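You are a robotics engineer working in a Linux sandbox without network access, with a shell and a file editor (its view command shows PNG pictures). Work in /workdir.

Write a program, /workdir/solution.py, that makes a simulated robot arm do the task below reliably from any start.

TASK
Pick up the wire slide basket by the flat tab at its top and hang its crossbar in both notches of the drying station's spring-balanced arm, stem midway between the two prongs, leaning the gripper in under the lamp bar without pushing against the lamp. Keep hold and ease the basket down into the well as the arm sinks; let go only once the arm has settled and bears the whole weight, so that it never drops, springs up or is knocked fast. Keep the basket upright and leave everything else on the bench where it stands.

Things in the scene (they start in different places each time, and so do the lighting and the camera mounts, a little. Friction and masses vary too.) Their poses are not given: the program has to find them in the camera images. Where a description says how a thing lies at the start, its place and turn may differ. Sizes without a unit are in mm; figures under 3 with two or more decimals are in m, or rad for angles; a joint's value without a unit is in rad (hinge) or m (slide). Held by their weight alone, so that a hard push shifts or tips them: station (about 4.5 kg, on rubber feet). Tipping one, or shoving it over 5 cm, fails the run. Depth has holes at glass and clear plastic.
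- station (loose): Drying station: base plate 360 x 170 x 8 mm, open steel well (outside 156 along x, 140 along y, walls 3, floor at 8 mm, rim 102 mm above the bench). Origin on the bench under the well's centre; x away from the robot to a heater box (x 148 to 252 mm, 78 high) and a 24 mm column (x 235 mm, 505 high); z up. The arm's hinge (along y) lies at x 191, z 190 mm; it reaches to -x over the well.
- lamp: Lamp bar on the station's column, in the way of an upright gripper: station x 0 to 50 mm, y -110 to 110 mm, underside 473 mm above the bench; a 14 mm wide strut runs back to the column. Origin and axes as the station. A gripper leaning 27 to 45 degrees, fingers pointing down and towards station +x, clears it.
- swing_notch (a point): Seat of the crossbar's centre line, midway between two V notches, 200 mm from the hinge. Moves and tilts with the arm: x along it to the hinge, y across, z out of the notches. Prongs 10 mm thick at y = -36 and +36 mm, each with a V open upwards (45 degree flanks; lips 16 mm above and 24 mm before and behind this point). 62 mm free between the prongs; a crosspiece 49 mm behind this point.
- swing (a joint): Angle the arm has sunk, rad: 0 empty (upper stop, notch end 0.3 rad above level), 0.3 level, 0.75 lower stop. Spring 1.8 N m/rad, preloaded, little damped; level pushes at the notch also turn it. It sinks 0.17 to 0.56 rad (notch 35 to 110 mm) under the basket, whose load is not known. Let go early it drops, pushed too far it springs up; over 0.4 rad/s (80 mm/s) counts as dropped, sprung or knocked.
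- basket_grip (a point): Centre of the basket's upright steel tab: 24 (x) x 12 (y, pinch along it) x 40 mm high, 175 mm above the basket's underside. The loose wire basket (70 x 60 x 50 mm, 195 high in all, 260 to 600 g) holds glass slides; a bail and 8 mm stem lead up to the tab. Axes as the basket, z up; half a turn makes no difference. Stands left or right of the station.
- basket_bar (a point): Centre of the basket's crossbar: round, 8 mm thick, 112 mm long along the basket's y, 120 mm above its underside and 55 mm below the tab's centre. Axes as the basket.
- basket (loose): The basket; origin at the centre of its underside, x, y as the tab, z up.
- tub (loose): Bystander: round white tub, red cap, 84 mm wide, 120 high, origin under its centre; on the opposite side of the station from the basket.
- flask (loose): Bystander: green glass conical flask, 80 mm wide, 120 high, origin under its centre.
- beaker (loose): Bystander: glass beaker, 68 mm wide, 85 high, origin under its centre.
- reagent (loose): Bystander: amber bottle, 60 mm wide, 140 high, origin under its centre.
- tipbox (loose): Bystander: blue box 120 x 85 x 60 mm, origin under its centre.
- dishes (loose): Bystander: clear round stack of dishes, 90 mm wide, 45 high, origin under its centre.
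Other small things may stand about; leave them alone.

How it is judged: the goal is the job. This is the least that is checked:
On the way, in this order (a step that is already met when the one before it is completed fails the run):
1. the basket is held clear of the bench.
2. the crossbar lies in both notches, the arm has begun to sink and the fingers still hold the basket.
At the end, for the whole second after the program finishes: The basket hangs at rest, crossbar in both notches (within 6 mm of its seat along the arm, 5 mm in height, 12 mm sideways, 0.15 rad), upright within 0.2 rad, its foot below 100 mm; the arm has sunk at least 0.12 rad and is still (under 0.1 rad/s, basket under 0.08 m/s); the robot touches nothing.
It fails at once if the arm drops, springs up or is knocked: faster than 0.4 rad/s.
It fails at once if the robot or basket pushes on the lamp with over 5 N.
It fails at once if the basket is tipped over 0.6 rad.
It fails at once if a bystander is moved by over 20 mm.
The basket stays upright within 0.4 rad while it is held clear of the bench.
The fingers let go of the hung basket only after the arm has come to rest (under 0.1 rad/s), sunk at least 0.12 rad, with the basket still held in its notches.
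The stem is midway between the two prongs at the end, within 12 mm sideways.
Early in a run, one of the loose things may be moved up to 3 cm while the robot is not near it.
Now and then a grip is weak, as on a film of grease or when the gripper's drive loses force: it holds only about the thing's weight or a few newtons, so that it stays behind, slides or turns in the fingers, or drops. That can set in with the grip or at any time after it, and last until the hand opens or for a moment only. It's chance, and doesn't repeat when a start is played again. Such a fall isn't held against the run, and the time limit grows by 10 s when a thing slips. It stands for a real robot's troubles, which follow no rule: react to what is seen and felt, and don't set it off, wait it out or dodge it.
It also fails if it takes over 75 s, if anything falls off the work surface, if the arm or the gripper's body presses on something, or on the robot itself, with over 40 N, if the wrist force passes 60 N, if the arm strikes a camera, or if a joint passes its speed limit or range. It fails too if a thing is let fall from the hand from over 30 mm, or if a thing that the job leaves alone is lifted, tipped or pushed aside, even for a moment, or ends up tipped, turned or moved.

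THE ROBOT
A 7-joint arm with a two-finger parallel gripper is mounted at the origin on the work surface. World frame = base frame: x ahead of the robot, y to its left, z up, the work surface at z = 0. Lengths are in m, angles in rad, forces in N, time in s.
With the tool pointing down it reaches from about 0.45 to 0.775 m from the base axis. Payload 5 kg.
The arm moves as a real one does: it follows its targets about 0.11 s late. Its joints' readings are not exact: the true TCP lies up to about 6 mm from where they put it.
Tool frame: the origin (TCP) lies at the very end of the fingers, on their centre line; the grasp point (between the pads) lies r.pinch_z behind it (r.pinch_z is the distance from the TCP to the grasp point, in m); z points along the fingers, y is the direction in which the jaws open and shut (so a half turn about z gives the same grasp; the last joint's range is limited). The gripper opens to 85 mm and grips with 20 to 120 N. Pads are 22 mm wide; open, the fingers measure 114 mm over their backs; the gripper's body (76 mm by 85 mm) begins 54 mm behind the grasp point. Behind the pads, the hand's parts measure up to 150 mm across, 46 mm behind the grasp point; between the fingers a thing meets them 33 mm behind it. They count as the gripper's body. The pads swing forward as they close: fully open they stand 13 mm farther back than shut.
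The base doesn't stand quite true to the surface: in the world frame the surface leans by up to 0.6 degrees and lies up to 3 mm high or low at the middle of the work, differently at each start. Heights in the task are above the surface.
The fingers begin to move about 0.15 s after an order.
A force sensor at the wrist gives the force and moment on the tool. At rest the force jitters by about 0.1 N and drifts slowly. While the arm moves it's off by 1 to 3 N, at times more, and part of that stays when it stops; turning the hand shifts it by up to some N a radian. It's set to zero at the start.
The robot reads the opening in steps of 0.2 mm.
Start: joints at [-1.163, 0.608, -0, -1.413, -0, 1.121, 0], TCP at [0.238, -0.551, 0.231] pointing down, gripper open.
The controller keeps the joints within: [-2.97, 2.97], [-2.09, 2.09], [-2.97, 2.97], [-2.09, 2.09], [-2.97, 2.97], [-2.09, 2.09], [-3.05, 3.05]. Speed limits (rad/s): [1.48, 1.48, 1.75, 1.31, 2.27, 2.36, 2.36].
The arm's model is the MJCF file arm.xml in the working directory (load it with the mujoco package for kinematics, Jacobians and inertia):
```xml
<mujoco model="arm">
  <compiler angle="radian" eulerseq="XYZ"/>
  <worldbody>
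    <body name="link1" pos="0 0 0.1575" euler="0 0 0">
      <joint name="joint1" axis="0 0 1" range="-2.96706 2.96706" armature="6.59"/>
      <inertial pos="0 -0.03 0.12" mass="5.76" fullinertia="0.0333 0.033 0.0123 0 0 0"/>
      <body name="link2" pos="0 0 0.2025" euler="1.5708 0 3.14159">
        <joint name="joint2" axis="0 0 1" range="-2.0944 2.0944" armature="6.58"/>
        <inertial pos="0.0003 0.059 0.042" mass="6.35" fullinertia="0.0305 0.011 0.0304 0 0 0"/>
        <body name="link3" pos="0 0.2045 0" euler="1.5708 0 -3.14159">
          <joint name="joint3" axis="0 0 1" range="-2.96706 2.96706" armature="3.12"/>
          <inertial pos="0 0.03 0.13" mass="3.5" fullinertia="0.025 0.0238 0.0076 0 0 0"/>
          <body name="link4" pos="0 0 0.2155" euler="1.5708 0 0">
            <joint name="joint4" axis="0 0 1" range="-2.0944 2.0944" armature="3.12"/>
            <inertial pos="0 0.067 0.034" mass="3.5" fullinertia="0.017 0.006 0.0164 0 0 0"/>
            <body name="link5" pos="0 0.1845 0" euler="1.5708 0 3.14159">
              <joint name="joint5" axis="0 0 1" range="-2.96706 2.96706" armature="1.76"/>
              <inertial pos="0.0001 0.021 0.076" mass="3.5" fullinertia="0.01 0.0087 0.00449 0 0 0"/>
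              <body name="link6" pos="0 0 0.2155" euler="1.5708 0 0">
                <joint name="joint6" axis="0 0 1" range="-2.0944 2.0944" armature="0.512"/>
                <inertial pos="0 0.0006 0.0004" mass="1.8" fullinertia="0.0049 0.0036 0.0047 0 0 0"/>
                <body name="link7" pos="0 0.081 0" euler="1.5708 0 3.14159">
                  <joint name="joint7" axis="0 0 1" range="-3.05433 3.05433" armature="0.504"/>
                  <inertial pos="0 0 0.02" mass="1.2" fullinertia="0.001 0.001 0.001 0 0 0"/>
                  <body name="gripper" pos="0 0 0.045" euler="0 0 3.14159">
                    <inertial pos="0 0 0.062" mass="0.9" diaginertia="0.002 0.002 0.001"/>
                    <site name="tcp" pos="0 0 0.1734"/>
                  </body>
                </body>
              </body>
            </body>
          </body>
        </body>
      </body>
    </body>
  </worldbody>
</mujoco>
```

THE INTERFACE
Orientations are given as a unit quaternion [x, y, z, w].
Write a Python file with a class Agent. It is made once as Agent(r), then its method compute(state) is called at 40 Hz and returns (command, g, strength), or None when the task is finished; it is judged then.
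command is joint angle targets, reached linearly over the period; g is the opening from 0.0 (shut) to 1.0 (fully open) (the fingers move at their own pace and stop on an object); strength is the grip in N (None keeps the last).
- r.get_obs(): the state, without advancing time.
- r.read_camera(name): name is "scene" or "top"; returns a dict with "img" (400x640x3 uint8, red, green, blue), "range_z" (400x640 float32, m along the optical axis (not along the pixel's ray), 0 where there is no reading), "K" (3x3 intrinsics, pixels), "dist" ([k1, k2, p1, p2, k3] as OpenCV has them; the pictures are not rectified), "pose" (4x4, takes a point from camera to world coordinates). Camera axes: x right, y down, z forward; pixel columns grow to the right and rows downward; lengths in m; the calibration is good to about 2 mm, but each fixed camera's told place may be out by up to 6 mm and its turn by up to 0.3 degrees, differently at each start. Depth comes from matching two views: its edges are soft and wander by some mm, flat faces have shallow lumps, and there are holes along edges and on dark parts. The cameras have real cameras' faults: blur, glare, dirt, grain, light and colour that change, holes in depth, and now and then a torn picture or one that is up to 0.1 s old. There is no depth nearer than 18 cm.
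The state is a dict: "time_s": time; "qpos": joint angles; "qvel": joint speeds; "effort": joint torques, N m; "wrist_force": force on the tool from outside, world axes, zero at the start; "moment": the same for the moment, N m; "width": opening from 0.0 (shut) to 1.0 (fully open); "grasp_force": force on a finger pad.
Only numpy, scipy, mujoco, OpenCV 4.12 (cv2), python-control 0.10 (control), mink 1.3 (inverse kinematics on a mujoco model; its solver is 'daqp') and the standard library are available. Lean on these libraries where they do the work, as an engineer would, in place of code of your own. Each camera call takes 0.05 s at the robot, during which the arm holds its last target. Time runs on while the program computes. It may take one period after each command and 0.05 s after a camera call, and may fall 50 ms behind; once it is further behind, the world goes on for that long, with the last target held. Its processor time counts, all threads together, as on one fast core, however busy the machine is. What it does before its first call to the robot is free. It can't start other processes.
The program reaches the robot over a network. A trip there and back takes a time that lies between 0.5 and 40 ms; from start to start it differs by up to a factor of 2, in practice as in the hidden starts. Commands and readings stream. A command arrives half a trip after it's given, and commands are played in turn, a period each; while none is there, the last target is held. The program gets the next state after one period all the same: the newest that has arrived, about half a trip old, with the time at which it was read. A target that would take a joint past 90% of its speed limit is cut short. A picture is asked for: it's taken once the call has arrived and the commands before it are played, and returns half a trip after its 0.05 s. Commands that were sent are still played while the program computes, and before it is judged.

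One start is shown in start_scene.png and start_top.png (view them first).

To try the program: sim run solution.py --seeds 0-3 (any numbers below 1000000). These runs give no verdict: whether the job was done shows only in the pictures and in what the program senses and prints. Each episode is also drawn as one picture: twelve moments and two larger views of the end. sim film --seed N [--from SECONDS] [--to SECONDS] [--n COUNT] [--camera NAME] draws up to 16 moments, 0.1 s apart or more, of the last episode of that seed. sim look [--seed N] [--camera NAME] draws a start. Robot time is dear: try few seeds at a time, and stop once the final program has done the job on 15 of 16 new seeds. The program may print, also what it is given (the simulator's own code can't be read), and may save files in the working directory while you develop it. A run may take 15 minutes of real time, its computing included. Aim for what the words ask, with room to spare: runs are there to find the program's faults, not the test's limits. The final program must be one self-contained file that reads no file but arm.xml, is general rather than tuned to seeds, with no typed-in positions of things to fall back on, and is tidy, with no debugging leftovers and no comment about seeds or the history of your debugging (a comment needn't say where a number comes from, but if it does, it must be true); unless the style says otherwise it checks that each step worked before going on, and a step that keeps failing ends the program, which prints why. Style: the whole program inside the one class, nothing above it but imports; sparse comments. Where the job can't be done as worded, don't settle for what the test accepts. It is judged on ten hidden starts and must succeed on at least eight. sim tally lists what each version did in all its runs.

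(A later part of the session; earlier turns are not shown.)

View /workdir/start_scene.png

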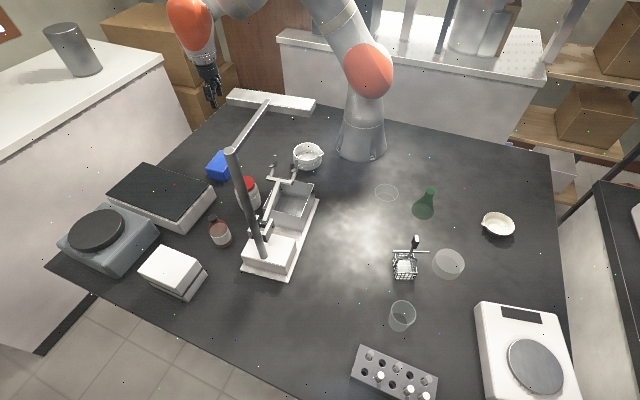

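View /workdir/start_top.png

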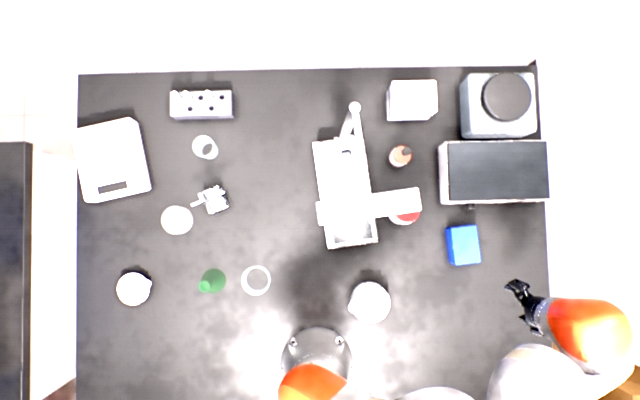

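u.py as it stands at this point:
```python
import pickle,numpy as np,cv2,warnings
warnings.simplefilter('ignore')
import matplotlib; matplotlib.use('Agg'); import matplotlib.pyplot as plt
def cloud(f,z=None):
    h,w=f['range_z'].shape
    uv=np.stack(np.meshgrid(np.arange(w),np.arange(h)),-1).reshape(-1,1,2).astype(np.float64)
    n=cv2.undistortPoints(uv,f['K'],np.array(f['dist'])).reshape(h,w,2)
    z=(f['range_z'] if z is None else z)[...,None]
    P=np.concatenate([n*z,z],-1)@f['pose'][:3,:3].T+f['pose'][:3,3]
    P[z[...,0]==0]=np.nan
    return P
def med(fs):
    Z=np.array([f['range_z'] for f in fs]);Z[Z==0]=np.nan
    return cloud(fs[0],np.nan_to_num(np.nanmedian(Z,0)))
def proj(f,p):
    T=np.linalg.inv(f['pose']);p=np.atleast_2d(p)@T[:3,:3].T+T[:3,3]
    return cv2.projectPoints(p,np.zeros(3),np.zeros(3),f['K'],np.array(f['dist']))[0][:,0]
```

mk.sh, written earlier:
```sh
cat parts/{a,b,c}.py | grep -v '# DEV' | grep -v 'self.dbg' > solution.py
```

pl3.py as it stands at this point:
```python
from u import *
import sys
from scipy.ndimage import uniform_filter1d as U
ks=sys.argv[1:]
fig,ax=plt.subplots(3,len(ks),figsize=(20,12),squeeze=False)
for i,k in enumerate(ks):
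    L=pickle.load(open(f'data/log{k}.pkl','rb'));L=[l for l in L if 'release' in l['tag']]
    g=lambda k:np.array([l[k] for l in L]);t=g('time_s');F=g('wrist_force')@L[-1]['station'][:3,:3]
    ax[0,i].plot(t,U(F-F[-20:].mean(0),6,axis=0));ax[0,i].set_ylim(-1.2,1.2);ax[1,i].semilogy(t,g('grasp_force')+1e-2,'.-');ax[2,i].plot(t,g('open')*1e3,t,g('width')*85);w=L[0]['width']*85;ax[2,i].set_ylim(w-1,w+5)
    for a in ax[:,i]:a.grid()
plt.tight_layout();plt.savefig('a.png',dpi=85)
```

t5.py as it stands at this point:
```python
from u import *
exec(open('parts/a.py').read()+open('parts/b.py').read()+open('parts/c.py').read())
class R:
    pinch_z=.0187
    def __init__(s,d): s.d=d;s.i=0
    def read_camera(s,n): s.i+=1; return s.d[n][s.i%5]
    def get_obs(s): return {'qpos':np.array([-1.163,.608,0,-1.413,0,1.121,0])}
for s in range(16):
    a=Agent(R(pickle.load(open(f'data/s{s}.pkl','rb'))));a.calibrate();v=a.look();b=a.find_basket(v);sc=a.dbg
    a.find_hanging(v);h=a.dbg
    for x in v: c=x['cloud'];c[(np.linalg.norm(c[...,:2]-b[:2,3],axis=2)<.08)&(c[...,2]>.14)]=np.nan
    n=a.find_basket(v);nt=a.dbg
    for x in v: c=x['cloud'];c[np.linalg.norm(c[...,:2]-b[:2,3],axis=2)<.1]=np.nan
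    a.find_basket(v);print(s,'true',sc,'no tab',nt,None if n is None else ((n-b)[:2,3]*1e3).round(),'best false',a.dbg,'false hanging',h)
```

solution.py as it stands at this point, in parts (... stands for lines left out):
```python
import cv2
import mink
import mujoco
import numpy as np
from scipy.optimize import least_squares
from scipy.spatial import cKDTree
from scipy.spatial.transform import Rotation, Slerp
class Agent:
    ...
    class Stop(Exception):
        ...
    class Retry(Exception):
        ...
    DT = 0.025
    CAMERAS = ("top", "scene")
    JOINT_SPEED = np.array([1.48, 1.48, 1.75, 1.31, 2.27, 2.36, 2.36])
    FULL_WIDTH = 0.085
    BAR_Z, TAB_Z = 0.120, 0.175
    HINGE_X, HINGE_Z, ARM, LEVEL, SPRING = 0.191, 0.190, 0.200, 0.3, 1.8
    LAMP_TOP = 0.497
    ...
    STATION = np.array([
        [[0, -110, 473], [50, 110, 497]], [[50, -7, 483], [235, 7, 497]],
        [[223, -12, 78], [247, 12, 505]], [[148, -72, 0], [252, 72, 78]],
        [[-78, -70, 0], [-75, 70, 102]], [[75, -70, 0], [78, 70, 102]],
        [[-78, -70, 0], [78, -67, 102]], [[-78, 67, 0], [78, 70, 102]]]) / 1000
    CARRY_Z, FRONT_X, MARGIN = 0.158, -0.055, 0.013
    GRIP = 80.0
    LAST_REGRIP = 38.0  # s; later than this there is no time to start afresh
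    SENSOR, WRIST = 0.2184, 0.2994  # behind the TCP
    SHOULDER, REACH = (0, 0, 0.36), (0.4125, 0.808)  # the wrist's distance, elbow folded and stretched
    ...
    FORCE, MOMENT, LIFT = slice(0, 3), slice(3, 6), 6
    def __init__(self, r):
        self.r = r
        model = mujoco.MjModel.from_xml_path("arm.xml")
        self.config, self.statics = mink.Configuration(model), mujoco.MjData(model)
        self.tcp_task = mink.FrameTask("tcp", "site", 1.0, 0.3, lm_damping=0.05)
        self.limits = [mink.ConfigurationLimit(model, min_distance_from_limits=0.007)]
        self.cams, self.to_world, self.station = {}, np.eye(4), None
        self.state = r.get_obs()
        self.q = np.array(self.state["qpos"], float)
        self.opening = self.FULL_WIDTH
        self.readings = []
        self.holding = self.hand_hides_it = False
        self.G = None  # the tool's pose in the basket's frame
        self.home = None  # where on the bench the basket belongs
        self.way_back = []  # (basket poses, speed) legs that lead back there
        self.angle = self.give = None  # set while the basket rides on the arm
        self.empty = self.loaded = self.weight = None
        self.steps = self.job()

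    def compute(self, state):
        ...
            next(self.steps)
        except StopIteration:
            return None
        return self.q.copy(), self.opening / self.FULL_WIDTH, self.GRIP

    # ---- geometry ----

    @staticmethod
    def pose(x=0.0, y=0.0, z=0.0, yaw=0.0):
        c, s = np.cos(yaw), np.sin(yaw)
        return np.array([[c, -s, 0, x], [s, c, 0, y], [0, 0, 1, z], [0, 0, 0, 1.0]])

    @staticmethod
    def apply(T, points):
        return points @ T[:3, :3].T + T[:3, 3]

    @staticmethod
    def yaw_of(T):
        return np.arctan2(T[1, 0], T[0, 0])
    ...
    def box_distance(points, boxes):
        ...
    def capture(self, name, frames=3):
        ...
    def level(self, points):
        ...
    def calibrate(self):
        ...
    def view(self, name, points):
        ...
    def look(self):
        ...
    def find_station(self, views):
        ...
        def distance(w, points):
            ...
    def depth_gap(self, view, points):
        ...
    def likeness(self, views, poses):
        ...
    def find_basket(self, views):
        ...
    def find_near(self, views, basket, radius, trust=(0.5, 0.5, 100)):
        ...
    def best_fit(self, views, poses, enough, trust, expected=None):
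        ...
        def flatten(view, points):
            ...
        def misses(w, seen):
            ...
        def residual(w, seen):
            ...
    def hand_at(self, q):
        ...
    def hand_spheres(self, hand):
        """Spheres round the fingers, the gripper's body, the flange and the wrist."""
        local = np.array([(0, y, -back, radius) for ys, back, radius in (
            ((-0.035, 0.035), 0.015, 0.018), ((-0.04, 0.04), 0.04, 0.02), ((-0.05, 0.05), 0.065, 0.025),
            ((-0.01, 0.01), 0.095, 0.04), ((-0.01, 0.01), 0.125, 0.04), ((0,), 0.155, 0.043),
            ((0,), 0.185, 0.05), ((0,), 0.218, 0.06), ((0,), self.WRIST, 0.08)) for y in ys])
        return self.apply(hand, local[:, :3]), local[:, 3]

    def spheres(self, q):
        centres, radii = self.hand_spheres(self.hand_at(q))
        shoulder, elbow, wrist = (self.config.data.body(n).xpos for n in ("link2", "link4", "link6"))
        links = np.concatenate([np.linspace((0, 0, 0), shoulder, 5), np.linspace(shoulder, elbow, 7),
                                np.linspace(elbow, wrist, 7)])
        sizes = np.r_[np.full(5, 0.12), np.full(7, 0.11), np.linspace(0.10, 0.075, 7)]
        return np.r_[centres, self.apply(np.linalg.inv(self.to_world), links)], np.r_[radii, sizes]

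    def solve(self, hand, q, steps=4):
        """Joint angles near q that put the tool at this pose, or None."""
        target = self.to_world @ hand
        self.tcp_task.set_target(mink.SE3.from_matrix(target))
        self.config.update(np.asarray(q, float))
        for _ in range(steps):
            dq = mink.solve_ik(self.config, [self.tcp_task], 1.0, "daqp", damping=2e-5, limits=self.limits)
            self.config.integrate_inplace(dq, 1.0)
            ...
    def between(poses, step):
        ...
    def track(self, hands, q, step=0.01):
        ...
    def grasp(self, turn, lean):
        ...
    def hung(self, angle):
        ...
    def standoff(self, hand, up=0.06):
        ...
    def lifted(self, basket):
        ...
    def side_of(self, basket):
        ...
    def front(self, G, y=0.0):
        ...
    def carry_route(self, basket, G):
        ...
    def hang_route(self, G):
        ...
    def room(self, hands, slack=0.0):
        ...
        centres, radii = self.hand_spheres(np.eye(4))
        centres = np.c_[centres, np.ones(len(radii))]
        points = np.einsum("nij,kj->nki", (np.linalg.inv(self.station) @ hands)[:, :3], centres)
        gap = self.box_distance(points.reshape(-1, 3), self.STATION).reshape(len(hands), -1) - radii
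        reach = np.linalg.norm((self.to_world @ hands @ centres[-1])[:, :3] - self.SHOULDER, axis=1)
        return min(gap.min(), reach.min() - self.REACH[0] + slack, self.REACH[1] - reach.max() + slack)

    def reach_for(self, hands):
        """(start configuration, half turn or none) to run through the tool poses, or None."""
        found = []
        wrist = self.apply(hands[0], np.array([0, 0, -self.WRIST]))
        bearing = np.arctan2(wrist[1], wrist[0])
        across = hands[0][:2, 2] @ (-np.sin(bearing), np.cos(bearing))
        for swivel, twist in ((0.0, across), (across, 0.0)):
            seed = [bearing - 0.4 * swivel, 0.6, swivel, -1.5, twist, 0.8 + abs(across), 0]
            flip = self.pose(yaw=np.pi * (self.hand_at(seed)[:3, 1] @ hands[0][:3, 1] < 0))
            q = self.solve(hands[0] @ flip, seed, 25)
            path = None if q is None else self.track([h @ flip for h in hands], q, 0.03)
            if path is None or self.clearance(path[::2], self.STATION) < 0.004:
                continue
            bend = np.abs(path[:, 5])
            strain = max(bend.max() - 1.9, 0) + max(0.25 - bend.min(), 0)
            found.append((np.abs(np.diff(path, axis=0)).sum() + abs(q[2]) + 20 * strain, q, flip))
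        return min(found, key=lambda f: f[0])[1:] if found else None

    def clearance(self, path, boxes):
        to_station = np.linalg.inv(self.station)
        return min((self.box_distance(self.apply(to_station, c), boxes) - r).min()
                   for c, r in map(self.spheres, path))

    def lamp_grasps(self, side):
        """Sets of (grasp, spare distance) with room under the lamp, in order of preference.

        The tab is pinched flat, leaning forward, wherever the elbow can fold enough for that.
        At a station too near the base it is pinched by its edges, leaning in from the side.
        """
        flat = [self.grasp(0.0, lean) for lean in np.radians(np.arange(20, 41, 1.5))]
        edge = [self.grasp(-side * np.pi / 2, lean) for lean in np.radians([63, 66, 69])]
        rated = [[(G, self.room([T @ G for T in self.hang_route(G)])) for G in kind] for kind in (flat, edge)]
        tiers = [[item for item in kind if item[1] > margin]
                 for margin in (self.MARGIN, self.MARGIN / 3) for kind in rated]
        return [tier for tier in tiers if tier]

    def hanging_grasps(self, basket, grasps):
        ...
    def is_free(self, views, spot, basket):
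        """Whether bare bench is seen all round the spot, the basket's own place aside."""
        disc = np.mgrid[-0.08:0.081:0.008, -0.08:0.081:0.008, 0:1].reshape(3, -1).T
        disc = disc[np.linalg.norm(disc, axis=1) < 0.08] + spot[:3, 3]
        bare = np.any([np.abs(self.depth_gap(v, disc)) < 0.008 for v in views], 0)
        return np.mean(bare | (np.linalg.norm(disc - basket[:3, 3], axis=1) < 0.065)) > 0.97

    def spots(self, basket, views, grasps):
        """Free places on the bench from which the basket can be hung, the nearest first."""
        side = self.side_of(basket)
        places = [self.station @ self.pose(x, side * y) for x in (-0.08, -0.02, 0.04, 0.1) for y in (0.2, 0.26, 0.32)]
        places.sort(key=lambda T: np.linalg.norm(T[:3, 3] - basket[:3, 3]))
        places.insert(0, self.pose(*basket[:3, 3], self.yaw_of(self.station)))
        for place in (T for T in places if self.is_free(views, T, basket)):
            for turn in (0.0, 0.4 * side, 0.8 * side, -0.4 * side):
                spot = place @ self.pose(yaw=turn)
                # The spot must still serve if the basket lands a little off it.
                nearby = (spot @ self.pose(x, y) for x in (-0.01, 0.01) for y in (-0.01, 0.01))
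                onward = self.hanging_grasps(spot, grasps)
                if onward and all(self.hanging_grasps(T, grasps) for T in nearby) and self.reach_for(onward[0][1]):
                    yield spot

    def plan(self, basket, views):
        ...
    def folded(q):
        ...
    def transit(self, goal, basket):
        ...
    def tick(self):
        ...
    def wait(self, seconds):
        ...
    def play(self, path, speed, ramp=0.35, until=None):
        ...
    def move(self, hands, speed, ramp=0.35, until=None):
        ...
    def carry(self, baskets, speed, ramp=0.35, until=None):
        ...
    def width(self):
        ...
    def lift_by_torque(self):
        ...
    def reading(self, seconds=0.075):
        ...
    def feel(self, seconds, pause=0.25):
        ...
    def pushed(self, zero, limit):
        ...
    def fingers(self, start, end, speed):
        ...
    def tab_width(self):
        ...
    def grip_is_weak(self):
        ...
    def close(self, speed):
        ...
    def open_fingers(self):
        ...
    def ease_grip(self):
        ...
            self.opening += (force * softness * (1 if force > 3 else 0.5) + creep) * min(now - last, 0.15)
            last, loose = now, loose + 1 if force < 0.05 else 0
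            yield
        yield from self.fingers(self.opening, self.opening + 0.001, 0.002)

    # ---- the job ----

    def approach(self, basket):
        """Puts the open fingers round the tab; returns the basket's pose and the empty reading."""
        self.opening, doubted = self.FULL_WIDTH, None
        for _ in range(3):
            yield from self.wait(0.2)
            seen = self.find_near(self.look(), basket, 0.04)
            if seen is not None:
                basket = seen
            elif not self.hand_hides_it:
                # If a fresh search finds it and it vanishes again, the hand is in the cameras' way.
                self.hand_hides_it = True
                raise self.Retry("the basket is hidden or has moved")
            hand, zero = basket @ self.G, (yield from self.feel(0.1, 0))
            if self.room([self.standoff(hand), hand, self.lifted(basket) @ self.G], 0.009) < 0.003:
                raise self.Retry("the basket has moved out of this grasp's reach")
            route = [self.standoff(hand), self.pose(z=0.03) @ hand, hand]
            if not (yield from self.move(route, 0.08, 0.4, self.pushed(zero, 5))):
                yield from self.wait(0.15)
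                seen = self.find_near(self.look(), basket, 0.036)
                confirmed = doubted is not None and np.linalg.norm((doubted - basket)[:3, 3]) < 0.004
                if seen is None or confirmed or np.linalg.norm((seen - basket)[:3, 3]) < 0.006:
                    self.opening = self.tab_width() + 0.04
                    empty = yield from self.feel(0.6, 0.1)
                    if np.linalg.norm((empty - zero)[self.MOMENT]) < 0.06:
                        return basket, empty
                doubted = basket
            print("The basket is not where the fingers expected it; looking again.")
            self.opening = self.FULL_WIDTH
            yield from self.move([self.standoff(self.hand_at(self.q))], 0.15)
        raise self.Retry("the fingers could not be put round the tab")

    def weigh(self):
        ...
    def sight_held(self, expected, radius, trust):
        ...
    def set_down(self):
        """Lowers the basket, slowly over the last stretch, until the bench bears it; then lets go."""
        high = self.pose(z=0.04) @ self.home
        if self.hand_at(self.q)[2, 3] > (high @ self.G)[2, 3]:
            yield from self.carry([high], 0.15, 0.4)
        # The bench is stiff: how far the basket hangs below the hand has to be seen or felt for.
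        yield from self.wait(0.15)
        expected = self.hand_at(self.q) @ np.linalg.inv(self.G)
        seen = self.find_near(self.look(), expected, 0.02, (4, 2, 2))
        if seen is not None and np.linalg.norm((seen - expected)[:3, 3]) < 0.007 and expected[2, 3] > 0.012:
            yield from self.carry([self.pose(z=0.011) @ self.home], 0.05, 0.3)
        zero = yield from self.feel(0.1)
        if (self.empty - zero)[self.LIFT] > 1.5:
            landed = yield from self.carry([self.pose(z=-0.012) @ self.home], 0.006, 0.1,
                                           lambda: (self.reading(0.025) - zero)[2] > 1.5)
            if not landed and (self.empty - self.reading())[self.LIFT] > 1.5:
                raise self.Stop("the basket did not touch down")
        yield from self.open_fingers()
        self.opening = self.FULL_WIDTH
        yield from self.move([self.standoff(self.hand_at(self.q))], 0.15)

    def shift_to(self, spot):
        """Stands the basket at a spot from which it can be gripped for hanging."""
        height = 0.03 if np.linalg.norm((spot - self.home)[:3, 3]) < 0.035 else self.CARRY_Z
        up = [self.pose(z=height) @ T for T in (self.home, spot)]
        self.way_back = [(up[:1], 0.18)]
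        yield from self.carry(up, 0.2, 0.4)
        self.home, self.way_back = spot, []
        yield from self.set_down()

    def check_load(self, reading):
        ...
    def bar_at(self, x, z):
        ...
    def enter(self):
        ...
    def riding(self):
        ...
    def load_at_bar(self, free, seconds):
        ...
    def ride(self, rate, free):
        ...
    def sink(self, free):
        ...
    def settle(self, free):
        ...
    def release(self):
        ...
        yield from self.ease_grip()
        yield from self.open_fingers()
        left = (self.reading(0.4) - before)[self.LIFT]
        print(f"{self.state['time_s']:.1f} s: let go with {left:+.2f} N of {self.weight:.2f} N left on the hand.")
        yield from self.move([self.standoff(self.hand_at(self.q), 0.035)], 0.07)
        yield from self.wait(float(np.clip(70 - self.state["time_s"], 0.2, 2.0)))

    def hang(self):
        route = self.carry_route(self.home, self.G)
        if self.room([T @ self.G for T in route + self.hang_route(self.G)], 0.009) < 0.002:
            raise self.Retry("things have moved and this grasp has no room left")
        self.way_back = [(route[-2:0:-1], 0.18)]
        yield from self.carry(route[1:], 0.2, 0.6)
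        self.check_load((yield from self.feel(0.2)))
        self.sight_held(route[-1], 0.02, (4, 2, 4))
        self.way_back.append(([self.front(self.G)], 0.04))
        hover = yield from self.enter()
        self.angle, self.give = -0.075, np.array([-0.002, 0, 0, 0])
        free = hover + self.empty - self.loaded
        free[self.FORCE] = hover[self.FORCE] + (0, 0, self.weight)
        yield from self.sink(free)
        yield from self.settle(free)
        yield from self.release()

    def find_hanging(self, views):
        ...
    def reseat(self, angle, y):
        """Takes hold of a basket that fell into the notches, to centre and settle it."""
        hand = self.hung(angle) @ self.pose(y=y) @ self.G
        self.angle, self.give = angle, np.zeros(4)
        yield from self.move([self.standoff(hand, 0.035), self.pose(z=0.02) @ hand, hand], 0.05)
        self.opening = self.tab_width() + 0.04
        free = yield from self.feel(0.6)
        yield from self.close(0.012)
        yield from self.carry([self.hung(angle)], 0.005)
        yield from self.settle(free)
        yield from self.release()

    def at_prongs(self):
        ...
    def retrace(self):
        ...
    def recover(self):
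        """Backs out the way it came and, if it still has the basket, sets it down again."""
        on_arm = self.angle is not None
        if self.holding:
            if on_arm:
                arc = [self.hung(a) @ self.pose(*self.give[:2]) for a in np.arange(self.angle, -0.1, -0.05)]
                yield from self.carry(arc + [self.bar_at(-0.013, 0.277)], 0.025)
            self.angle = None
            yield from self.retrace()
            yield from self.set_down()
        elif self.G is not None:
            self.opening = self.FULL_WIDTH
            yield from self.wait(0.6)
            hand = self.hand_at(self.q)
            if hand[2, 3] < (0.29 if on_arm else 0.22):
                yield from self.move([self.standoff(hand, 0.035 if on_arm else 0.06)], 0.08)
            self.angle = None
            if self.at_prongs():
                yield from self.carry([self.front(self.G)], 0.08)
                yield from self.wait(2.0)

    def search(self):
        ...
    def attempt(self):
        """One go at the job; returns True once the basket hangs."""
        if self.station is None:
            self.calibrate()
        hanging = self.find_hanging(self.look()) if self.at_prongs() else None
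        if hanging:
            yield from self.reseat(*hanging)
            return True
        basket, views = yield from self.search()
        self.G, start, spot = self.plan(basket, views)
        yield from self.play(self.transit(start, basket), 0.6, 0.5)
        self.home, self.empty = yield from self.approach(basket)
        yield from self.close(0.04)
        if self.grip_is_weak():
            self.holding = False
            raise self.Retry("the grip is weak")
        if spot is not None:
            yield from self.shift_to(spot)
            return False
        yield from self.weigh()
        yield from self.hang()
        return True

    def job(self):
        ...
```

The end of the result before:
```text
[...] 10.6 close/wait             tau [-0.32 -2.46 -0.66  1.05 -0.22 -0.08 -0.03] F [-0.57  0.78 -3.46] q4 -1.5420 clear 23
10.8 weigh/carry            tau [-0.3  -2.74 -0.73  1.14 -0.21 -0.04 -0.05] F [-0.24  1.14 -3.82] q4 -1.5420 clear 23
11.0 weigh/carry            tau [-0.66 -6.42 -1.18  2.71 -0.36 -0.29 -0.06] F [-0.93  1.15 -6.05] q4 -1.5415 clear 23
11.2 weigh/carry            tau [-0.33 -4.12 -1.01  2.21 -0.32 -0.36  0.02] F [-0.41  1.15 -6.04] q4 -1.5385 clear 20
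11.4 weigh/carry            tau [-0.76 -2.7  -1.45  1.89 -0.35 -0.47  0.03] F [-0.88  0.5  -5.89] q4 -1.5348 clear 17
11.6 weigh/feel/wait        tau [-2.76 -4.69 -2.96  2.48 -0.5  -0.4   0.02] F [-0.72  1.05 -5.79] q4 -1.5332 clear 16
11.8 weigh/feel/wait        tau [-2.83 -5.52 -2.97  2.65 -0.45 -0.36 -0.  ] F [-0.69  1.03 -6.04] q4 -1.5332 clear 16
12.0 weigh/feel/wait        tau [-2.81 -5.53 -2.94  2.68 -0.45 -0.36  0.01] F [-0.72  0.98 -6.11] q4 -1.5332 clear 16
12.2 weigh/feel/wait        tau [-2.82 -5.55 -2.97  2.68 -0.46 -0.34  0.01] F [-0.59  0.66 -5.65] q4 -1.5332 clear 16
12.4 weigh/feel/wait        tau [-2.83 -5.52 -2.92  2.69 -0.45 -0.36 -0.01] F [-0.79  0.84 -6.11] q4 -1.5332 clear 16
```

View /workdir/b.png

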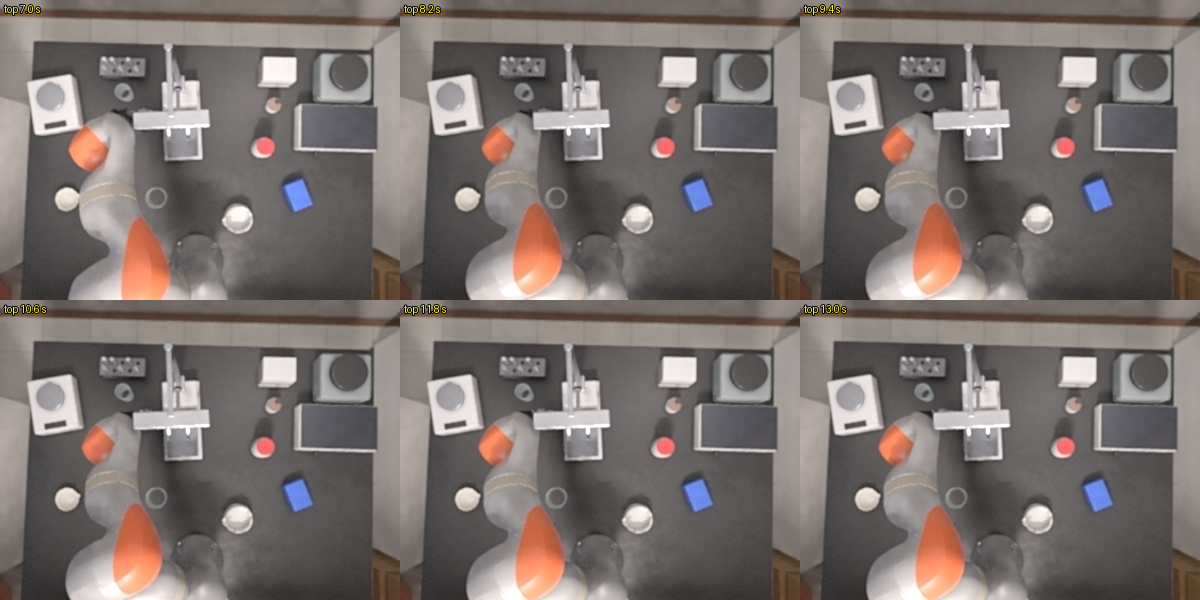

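```bash
cd /workdir; cat > aud.py <<'E'
from u import *
import sys,glob
from scipy.signal import savgol_filter as SG
from scipy.ndimage import uniform_filter1d as U
exec(open('solution.py').read())
np.set_printoptions(suppress=True,precision=1,linewidth=220)
class R:
    pinch_z=.0187
    def get_obs(s): return {'qpos':np.zeros(7)}
a=Agent(R());m=a.config.model;d=mujoco.MjData(m)
ks=sys.argv[1:];fig,ax=plt.subplots((len(ks)+1)//2,2,figsize=(22,2.3*((len(ks)+1)//2)+1),squeeze=False)
for A,k in zip(ax.ravel(),ks):
    L=pickle.load(open(f'data/log{k}.pkl','rb'))[3:];g=lambda k:np.array([l[k] for l in L]);t=g('time_s')
    acc=SG(g('qvel'),7,2,deriv=1,delta=.025,axis=0);C=[];E=[]
    for l,qa in zip(L,acc):
        d.qpos[:]=l['qpos'];d.qvel[:]=l['qvel'];mujoco.mj_forward(m,d);b=d.body('link6');z=b.xmat[2::3];Si=np.linalg.inv(l['station'])
        a.station=l['station'];a.config.update(l['qpos']);a.to_world=a.config.get_transform_frame_to_world('tcp','site').as_matrix()@np.linalg.inv(l['hand']);Si=Si@np.linalg.inv(a.to_world)
        c=a.box_distance(a.apply(Si,np.array([b.xpos,b.xpos-.059*z,b.xpos+.059*z])),a.STATION)-(.08,.055,.055)
        C.append(np.r_[c,a.clearance([l['qpos']],a.STATION)]*1e3)
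        Mq=np.zeros(7);mujoco.mj_mulM(m,d,Mq,qa);J=np.zeros((3,7));Jw=np.zeros((3,7));mujoco.mj_jacSite(m,d,J,None,0);mujoco.mj_jac(m,d,Jw,None,b.xpos,b.id)
        E.append(np.linalg.lstsq(Jw.T[:4],(d.qfrc_bias+Mq-l['effort']-J.T@l['wrist_force'])[:4],rcond=None)[0])
    C=np.array(C);E=U(np.array(E),5,axis=0);E=np.linalg.norm(E-np.median(E,0),axis=1)
    i=C[:,1].argmin();near=C[:,[1,3]].min(1)<35
    print(k,'min clear wrist/-z/+z/model',C.min(0),'at',round(t[i],1),L[i]['tag'],'link force when near',E[near].max().round(1) if near.any() else None)
    A.plot(t,E,'k',t,C[:,1]/5,'r',t,C[:,3]/5,'b',lw=.8);A.set_ylim(-3,14);A.set_title(k,size=8);A.grid()
plt.tight_layout();plt.savefig('a.png',dpi=80)
E
python aud.py 708834 712935 161820 468718 85273 945959 389388 29336 812735 829671 189206 385737 250402 227295
```

View /workdir/a.png

```text
708834 min clear wrist/-z/+z/model [15.2 -8.8 95.  15.2] at 12.2 weigh/feel/wait link force when near 20.1
712935 min clear wrist/-z/+z/model [44.2 36.7 47.2 20.4] at 29.2 hang/settle/ride link force when near 1.4
161820 min clear wrist/-z/+z/model [ 65.1  63.1 129.3  32.3] at 28.0 hang/enter/carry link force when near 3.3
468718 min clear wrist/-z/+z/model [ 46.9  26.5 112.7  21.5] at 43.9 hang/settle/settle link force when near 11.2
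85273 min clear wrist/-z/+z/model [ -5.5  77.1 -36.2 -15.3] at 9.6 shift_to/carry link force when near 18.3
945959 min clear wrist/-z/+z/model [ 64.7  65.5 127.8  31.8] at 34.5 hang/enter/carry link force when near 3.9
389388 min clear wrist/-z/+z/model [ 49.2  35.2 114.   27.1] at 11.8 shift_to/carry link force when near 4.2
29336 min clear wrist/-z/+z/model [50.3 30.9 93.  23.8] at 24.0 hang/settle/settle link force when near 1.7
812735 min clear wrist/-z/+z/model [ 63.5 127.9  61.7  30.8] at 27.6 wait link force when near 3.2
829671 min clear wrist/-z/+z/model [ 64.7 101.9  77.6  28.9] at 34.2 reseat link force when near 4.1
189206 min clear wrist/-z/+z/model [44.6 66.4 72.4 20.8] at 36.9 hang/sink/ride link force when near 1.7
385737 min clear wrist/-z/+z/model [ 22.9 106.7 -10.7  22.9] at 20.2 shift_to/carry link force when near 7.9
250402 min clear wrist/-z/+z/model [58.7 59.7 29.4 32.4] at 26.9 hang/release/ease_grip link force when near 1.1
227295 min clear wrist/-z/+z/model [ 67.4 128.   65.1  30.6] at 20.6 hang/enter/carry link force when near 4.5
```

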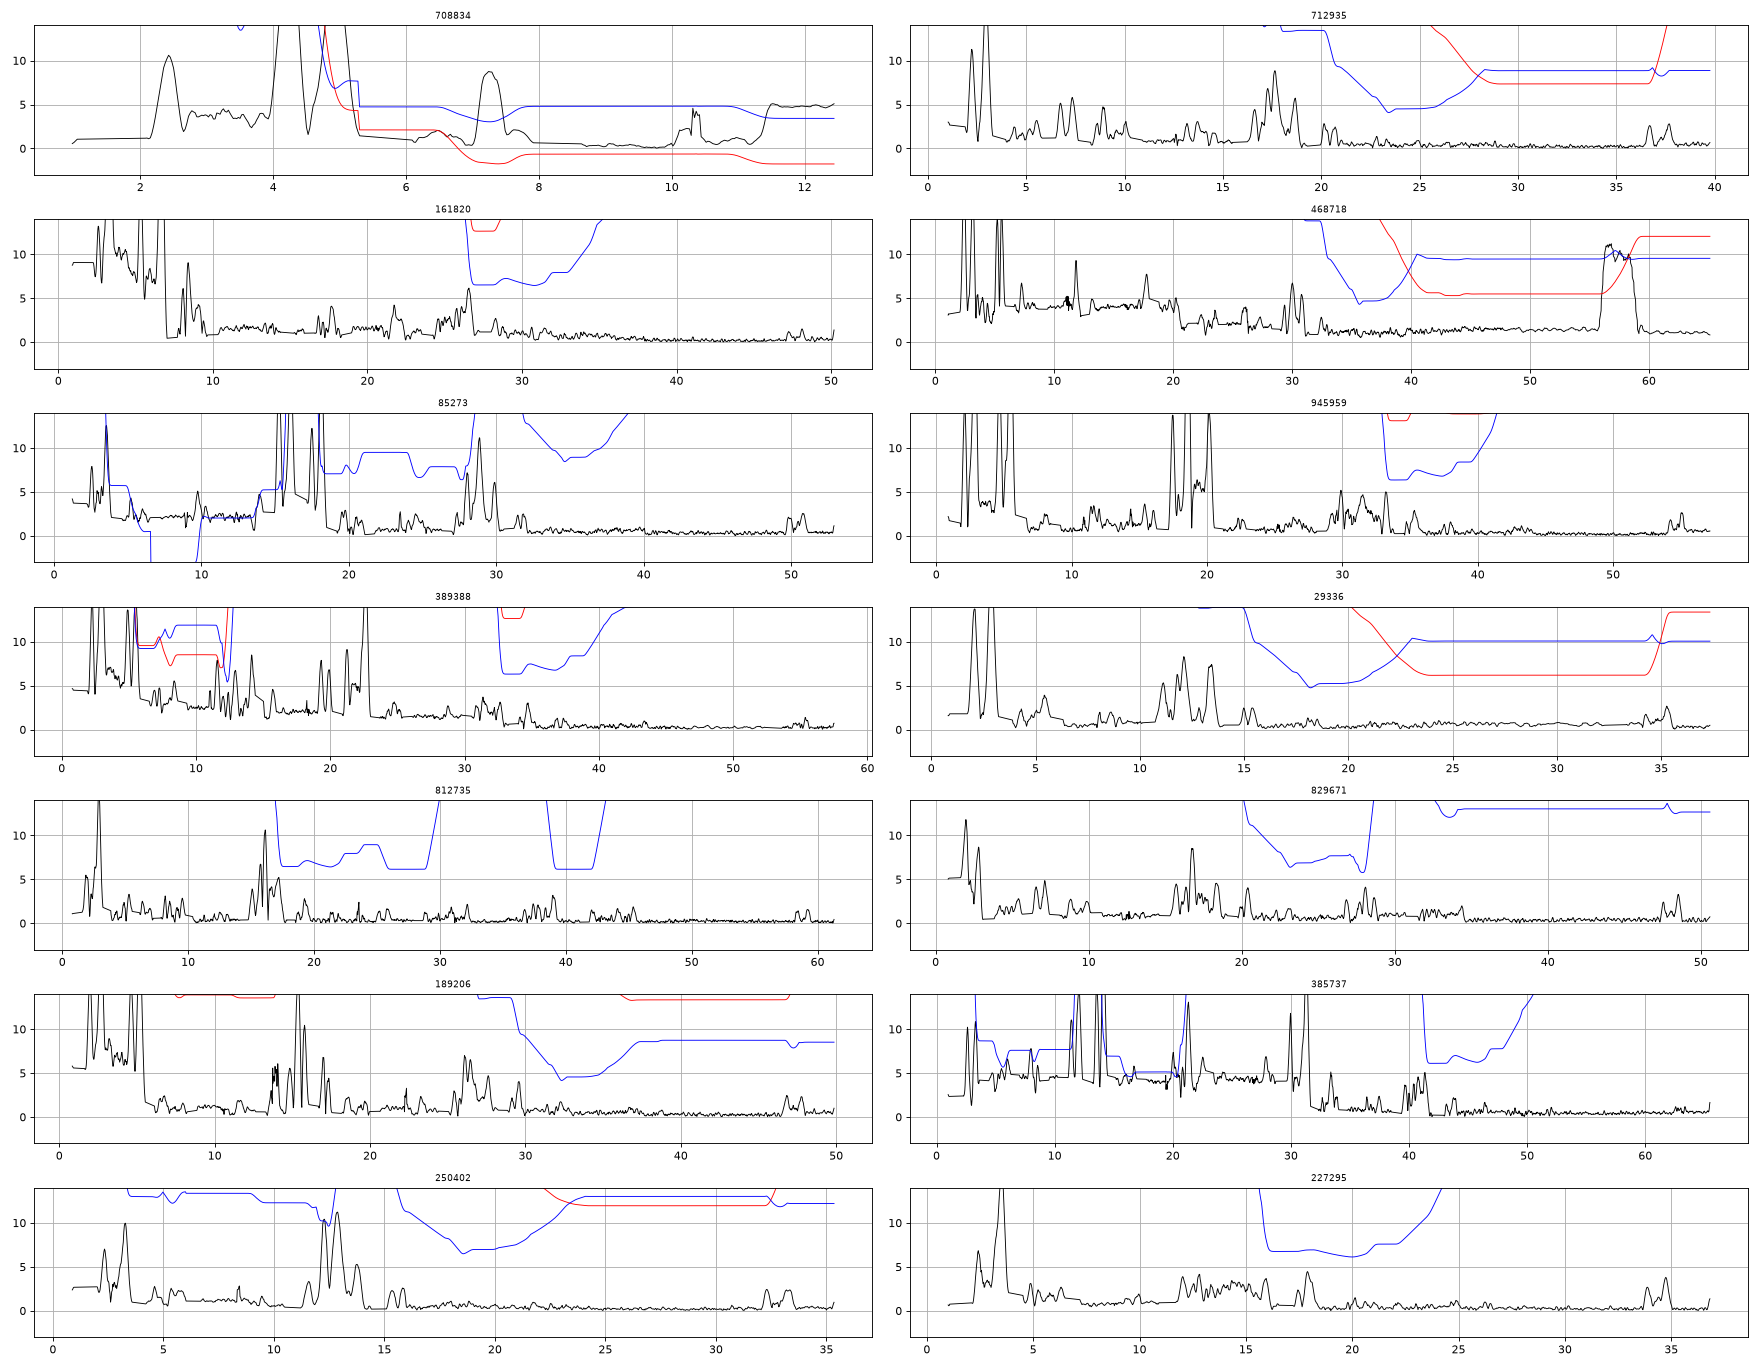

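```bash
cd /workdir; python - <<'E'
def sub(s,a,b):
    assert a in s,a
    return s.replace(a,b)
s=open('parts/a.py').read()
a=s.index('    def spheres(');
s=s[:a]+'''    def spheres(self, q):
        """Spheres round the whole robot, with the housing that stands out on one side of the wrist."""
        centres, radii = self.hand_spheres(self.hand_at(q))
        shoulder, elbow, wrist = (self.config.data.body(n) for n in ("link2", "link4", "link6"))
        housing = wrist.xpos - 0.059 * wrist.xmat[2::3]
        links = np.concatenate([np.linspace((0, 0, 0), shoulder.xpos, 5), np.linspace(shoulder.xpos, elbow.xpos, 7),
                                np.linspace(elbow.xpos, wrist.xpos, 7),
                                np.linspace(housing, housing + 0.25 * (elbow.xpos - wrist.xpos), 3)])
        sizes = np.r_[np.full(5, 0.12), np.full(7, 0.11), np.linspace(0.10, 0.075, 7), np.full(3, 0.055)]
        return np.r_[centres, self.apply(np.linalg.inv(self.to_world), links)], np.r_[radii, sizes]
'''
open('parts/a.py','w').write(s)

s=open('parts/b.py').read()
a=s.index('    def reach_for');b=s.index('    def lamp_grasps')
s=s[:a]+'''    def reach_for(self, hands, berth):
        """(start configuration, half turn or none) to run through the tool poses, or None.

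        Out over the bench the whole arm must stay `berth` away from the station.
        """
        found = []
        wrist = self.apply(hands[0], np.array([0, 0, -self.WRIST]))
        bearing = np.arctan2(wrist[1], wrist[0])
        across = hands[0][:2, 2] @ (-np.sin(bearing), np.cos(bearing))
        to_station = np.linalg.inv(self.station)
        for swivel, twist in ((0.0, across), (across, 0.0)):
            seed = [bearing - 0.4 * swivel, 0.6, swivel, -1.5, twist, 0.8 + abs(across), 0]
            flip = self.pose(yaw=np.pi * (self.hand_at(seed)[:3, 1] @ hands[0][:3, 1] < 0))
            q = self.solve(hands[0] @ flip, seed, 25)
            path = None if q is None else self.track([h @ flip for h in hands], q, 0.025)
            if path is None:
                continue
            gaps = np.array([self.clearance([p], self.STATION) for p in path])
            outside = np.array([abs((to_station @ self.hand_at(p))[1, 3]) > 0.13 for p in path])
            if np.any(gaps < np.where(outside, berth, berth / 2)):
                continue
            bend = np.abs(path[:, 5])
            strain = max(bend.max() - 1.9, 0) + max(0.25 - bend.min(), 0) + 5 * max(0.04 - gaps.min(), 0)
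            found.append((np.abs(np.diff(path, axis=0)).sum() + abs(q[2]) + 20 * strain, q, flip))
        return min(found, key=lambda f: f[0])[1:] if found else None

    def clearance(self, path, boxes):
        to_station = np.linalg.inv(self.station)
        return min((self.box_distance(self.apply(to_station, c), boxes) - r).min()
                   for c, r in map(self.spheres, path))

    def can_move(self, hands):
        """Whether the arm can go through these tool poses from where it is, clear of the station."""
        path = self.track([self.hand_at(self.q)] + hands, self.q)
        return path is not None and self.clearance(path, self.STATION) > 0.005

'''+s[b:]
s=sub(s,"def spots(self, basket, views, grasps)","def spots(self, basket, views, grasps, berth)")
s=sub(s,"                if onward and all(self.hanging_grasps(T, grasps) for T in nearby) and self.reach_for(onward[0][1]):","                if (onward and all(self.hanging_grasps(T, grasps) for T in nearby)\n                        and self.reach_for(onward[0][1], berth + 0.003)):")
a=s.index('    def plan(');b=s.index('    @staticmethod\n    def folded')
s=s[:a]+'''    def shift_route(self, basket, spot):
        height = 0.04 if np.linalg.norm((spot - basket)[:3, 3]) < 0.035 else self.CARRY_Z
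        return [basket, self.pose(z=height) @ basket, self.pose(z=height) @ spot, spot]

    def plan(self, basket, views):
        """Returns (grasp, start configuration, spot); a spot means: set down there and regrip."""
        side = self.side_of(basket)
        movers = [self.grasp(0.0, lean) for lean in np.radians([15, 0, 30])]
        movers += [self.grasp(-side * np.pi / 2, lean) for lean in np.radians([25, 45])]
        movers += [self.grasp(0.0, lean) for lean in np.radians([42, -15])]
        tiers = self.lamp_grasps(side)
        for berth in (0.026, 0.014):
            usable = [G for G in movers if self.reach_for([self.standoff(basket @ G), basket @ G], berth)]
            for grasps in tiers:
                for G, hands in self.hanging_grasps(basket, grasps)[:4]:
                    found = self.reach_for(hands, berth)
                    if found:
                        return G @ found[1], found[0], None
                for spot in islice(self.spots(basket, views, grasps, berth), 5 if usable else 0):
                    for G in usable:
                        hands = [T @ G for T in self.shift_route(basket, spot)]
                        hands = [self.standoff(hands[0])] + hands + [self.standoff(hands[-1])]
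                        found = self.room(hands, 0.005) > self.MARGIN and self.reach_for(hands, berth)
                        if found:
                            return G @ found[1], found[0], spot
        raise self.Stop("no grasp leaves room to reach both the basket and the notches")

'''+s[b:]
open('parts/b.py','w').write(s)
s=open('parts/a.py').read()
open('parts/a.py','w').write("from itertools import islice\n\n"+s)

s=open('parts/c.py').read()
s=sub(s,'''            if self.room([self.standoff(hand), hand, self.lifted(basket) @ self.G], 0.009) < 0.003:
                raise self.Retry("the basket has moved out of this grasp's reach")
            route = [self.standoff(hand), self.pose(z=0.03) @ hand, hand]
''','''            route = [self.standoff(hand), self.pose(z=0.03) @ hand, hand]
            self.check_room(route + onward(basket))
''')
s=sub(s,'''                    self.opening = self.tab_width() + 0.04
                    empty =''','''                    self.check_room(onward(basket))
                    self.opening = self.tab_width() + 0.04
                    empty =''')
s=sub(s,'''    def approach(self, basket):
        """Puts the open fingers round the tab; returns the basket's pose and the empty reading."""
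''','''    def check_room(self, hands):
        if not self.can_move(hands):
            raise self.Retry("things have moved and this grasp has no room left")

    def withdraw(self):
        """Takes the open hand up off the tab, tipping the wrist away from the lamp if that is near."""
        self.opening, hand = self.FULL_WIDTH, self.hand_at(self.q)
        options = []
        for tip in (0.0, 0.12, 0.24):
            tipped = hand.copy()
            away = Rotation.from_rotvec(-tip * self.side_of(hand) * self.station[:3, 0])
            tipped[:3, :3] = away.as_matrix() @ hand[:3, :3]
            path = self.track([hand, tipped, self.standoff(tipped)], self.q)
            if path is not None:
                options.append((min(self.clearance(path[len(path) // 3:], self.STATION), 0.012), path))
        if not options:
            raise self.Stop("the hand cannot be taken off the basket")
        yield from self.play(max(options, key=lambda option: option[0])[1], 0.15)

    def approach(self, basket, spot):
        """Puts the open fingers round the tab; returns the basket's pose and the empty reading."""
        def onward(start):
            return self.hanging_path(start) if spot is None else [T @ self.G for T in self.shift_route(start, spot)]

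''')
s=sub(s,'''            self.opening = self.FULL_WIDTH
            yield from self.move([self.standoff(self.hand_at(self.q))], 0.15)
''','''            yield from self.withdraw()
''')
s=sub(s,'''        self.opening = self.FULL_WIDTH
        yield from self.move([self.standoff(self.hand_at(self.q))], 0.15)
''','''        yield from self.withdraw()
''')
s=sub(s,'''        height = 0.03 if np.linalg.norm((spot - self.home)[:3, 3]) < 0.035 else self.CARRY_Z
        up = [self.pose(z=height) @ T for T in (self.home, spot)]
''','''        up = self.shift_route(self.home, spot)[1:3]
''')
s=sub(s,'''    def hang(self):
        route = self.carry_route(self.home, self.G)
        if self.room([T @ self.G for T in route + self.hang_route(self.G)], 0.009) < 0.002:
            raise self.Retry("things have moved and this grasp has no room left")
''','''    def hanging_path(self, basket):
        return [T @ self.G for T in self.carry_route(basket, self.G)[1:] + self.hang_route(self.G)]

    def hang(self):
        self.check_room(self.hanging_path(self.home))
        route = self.carry_route(self.home, self.G)
''')
s=sub(s,'''            if hand[2, 3] < (0.29 if on_arm else 0.22):
                yield from self.move([self.standoff(hand, 0.035 if on_arm else 0.06)], 0.08)
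''','''            if on_arm and hand[2, 3] < 0.29:
                yield from self.move([self.standoff(hand, 0.035)], 0.08)
            elif hand[2, 3] < 0.22:
                yield from self.withdraw()
''')
s=sub(s,"self.approach(basket)","self.approach(basket, spot)")
s=sub(s,"        if self.hand_at(self.q)[2, 3] > (high @ self.G)[2, 3]:","        if self.hand_at(self.q)[2, 3] > (high @ self.G)[2, 3] + 0.002:")
open('parts/c.py','w').write(s)
E
bash mk.sh
cat > t7.py <<'E'
from u import *
import time,sys
exec(open('solution.py').read())
np.set_printoptions(suppress=True,precision=2,linewidth=200)
class R:
    pinch_z=.0187
    def get_obs(s): return {'qpos':np.array([-1.163,.608,0,-1.413,0,1.121,0])}
rng=np.random.default_rng(int(sys.argv[1]));a=Agent(R());q0=a.q.copy();a.is_free=lambda *x:True;n=0
while n<50:
    r,az=rng.uniform(.46,.61),rng.uniform(-.25,.28);a.station=a.pose(r*np.cos(az),r*np.sin(az),0,rng.uniform(-.26,.26))
    r,az=rng.uniform(.45,.73),rng.uniform(.27,.7)*rng.choice([-1,1]);b=a.pose(r*np.cos(az),r*np.sin(az),0,rng.uniform(-.6,.6))
    l=np.linalg.inv(a.station)@b
    if abs(l[1,3])<.155: continue
    n+=1;a.q=q0;t=time.process_time();out=[]
    try:
        for k in range(3):
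            a.G,q,spot=a.plan(b,None);p=a.transit(q,b);a.q=q
            on=a.hanging_path(b) if spot is None else [T@a.G for T in a.shift_route(b,spot)]
            ok=a.can_move([b@a.G]+on)
            out.append((round(np.degrees(np.arccos(-a.G[2,2]))),round(a.clearance(p,a.STATION)*1e3),'ok' if ok else 'NOROOM'))
            if spot is None: break
            a.q=a.track([a.hand_at(q),b@a.G]+on+[a.standoff(on[-1])],q)[-1];b=spot
        print('stages',len(out),out,round(time.process_time()-t,1))
    except a.Stop as e: print('STOP',e,out,a.station[:2,3],l[:2,3],round(time.process_time()-t,1))
E
export OMP_NUM_THREADS=1; for i in 1 2 3 4; do python t7.py $i > p$i.txt & done; wait; cat p?.txt > o.txt; grep "STOP\|NOROOM\|stages 3" o.txt; grep -c "stages 1" o.txt; grep -c "stages 2" o.txt; awk '{print $NF}' o.txt | sort -n | awk '{a[NR]=$1}END{print a[100],a[180],a[195],a[200]}'; grep -o ", [0-9-]*, '" o.txt | tr -d ", '" | sort -n | head
```

```text
141
59
0.3 0.8 1.3 4.0
39
40
41
41
41
41
42
44
44
44
```

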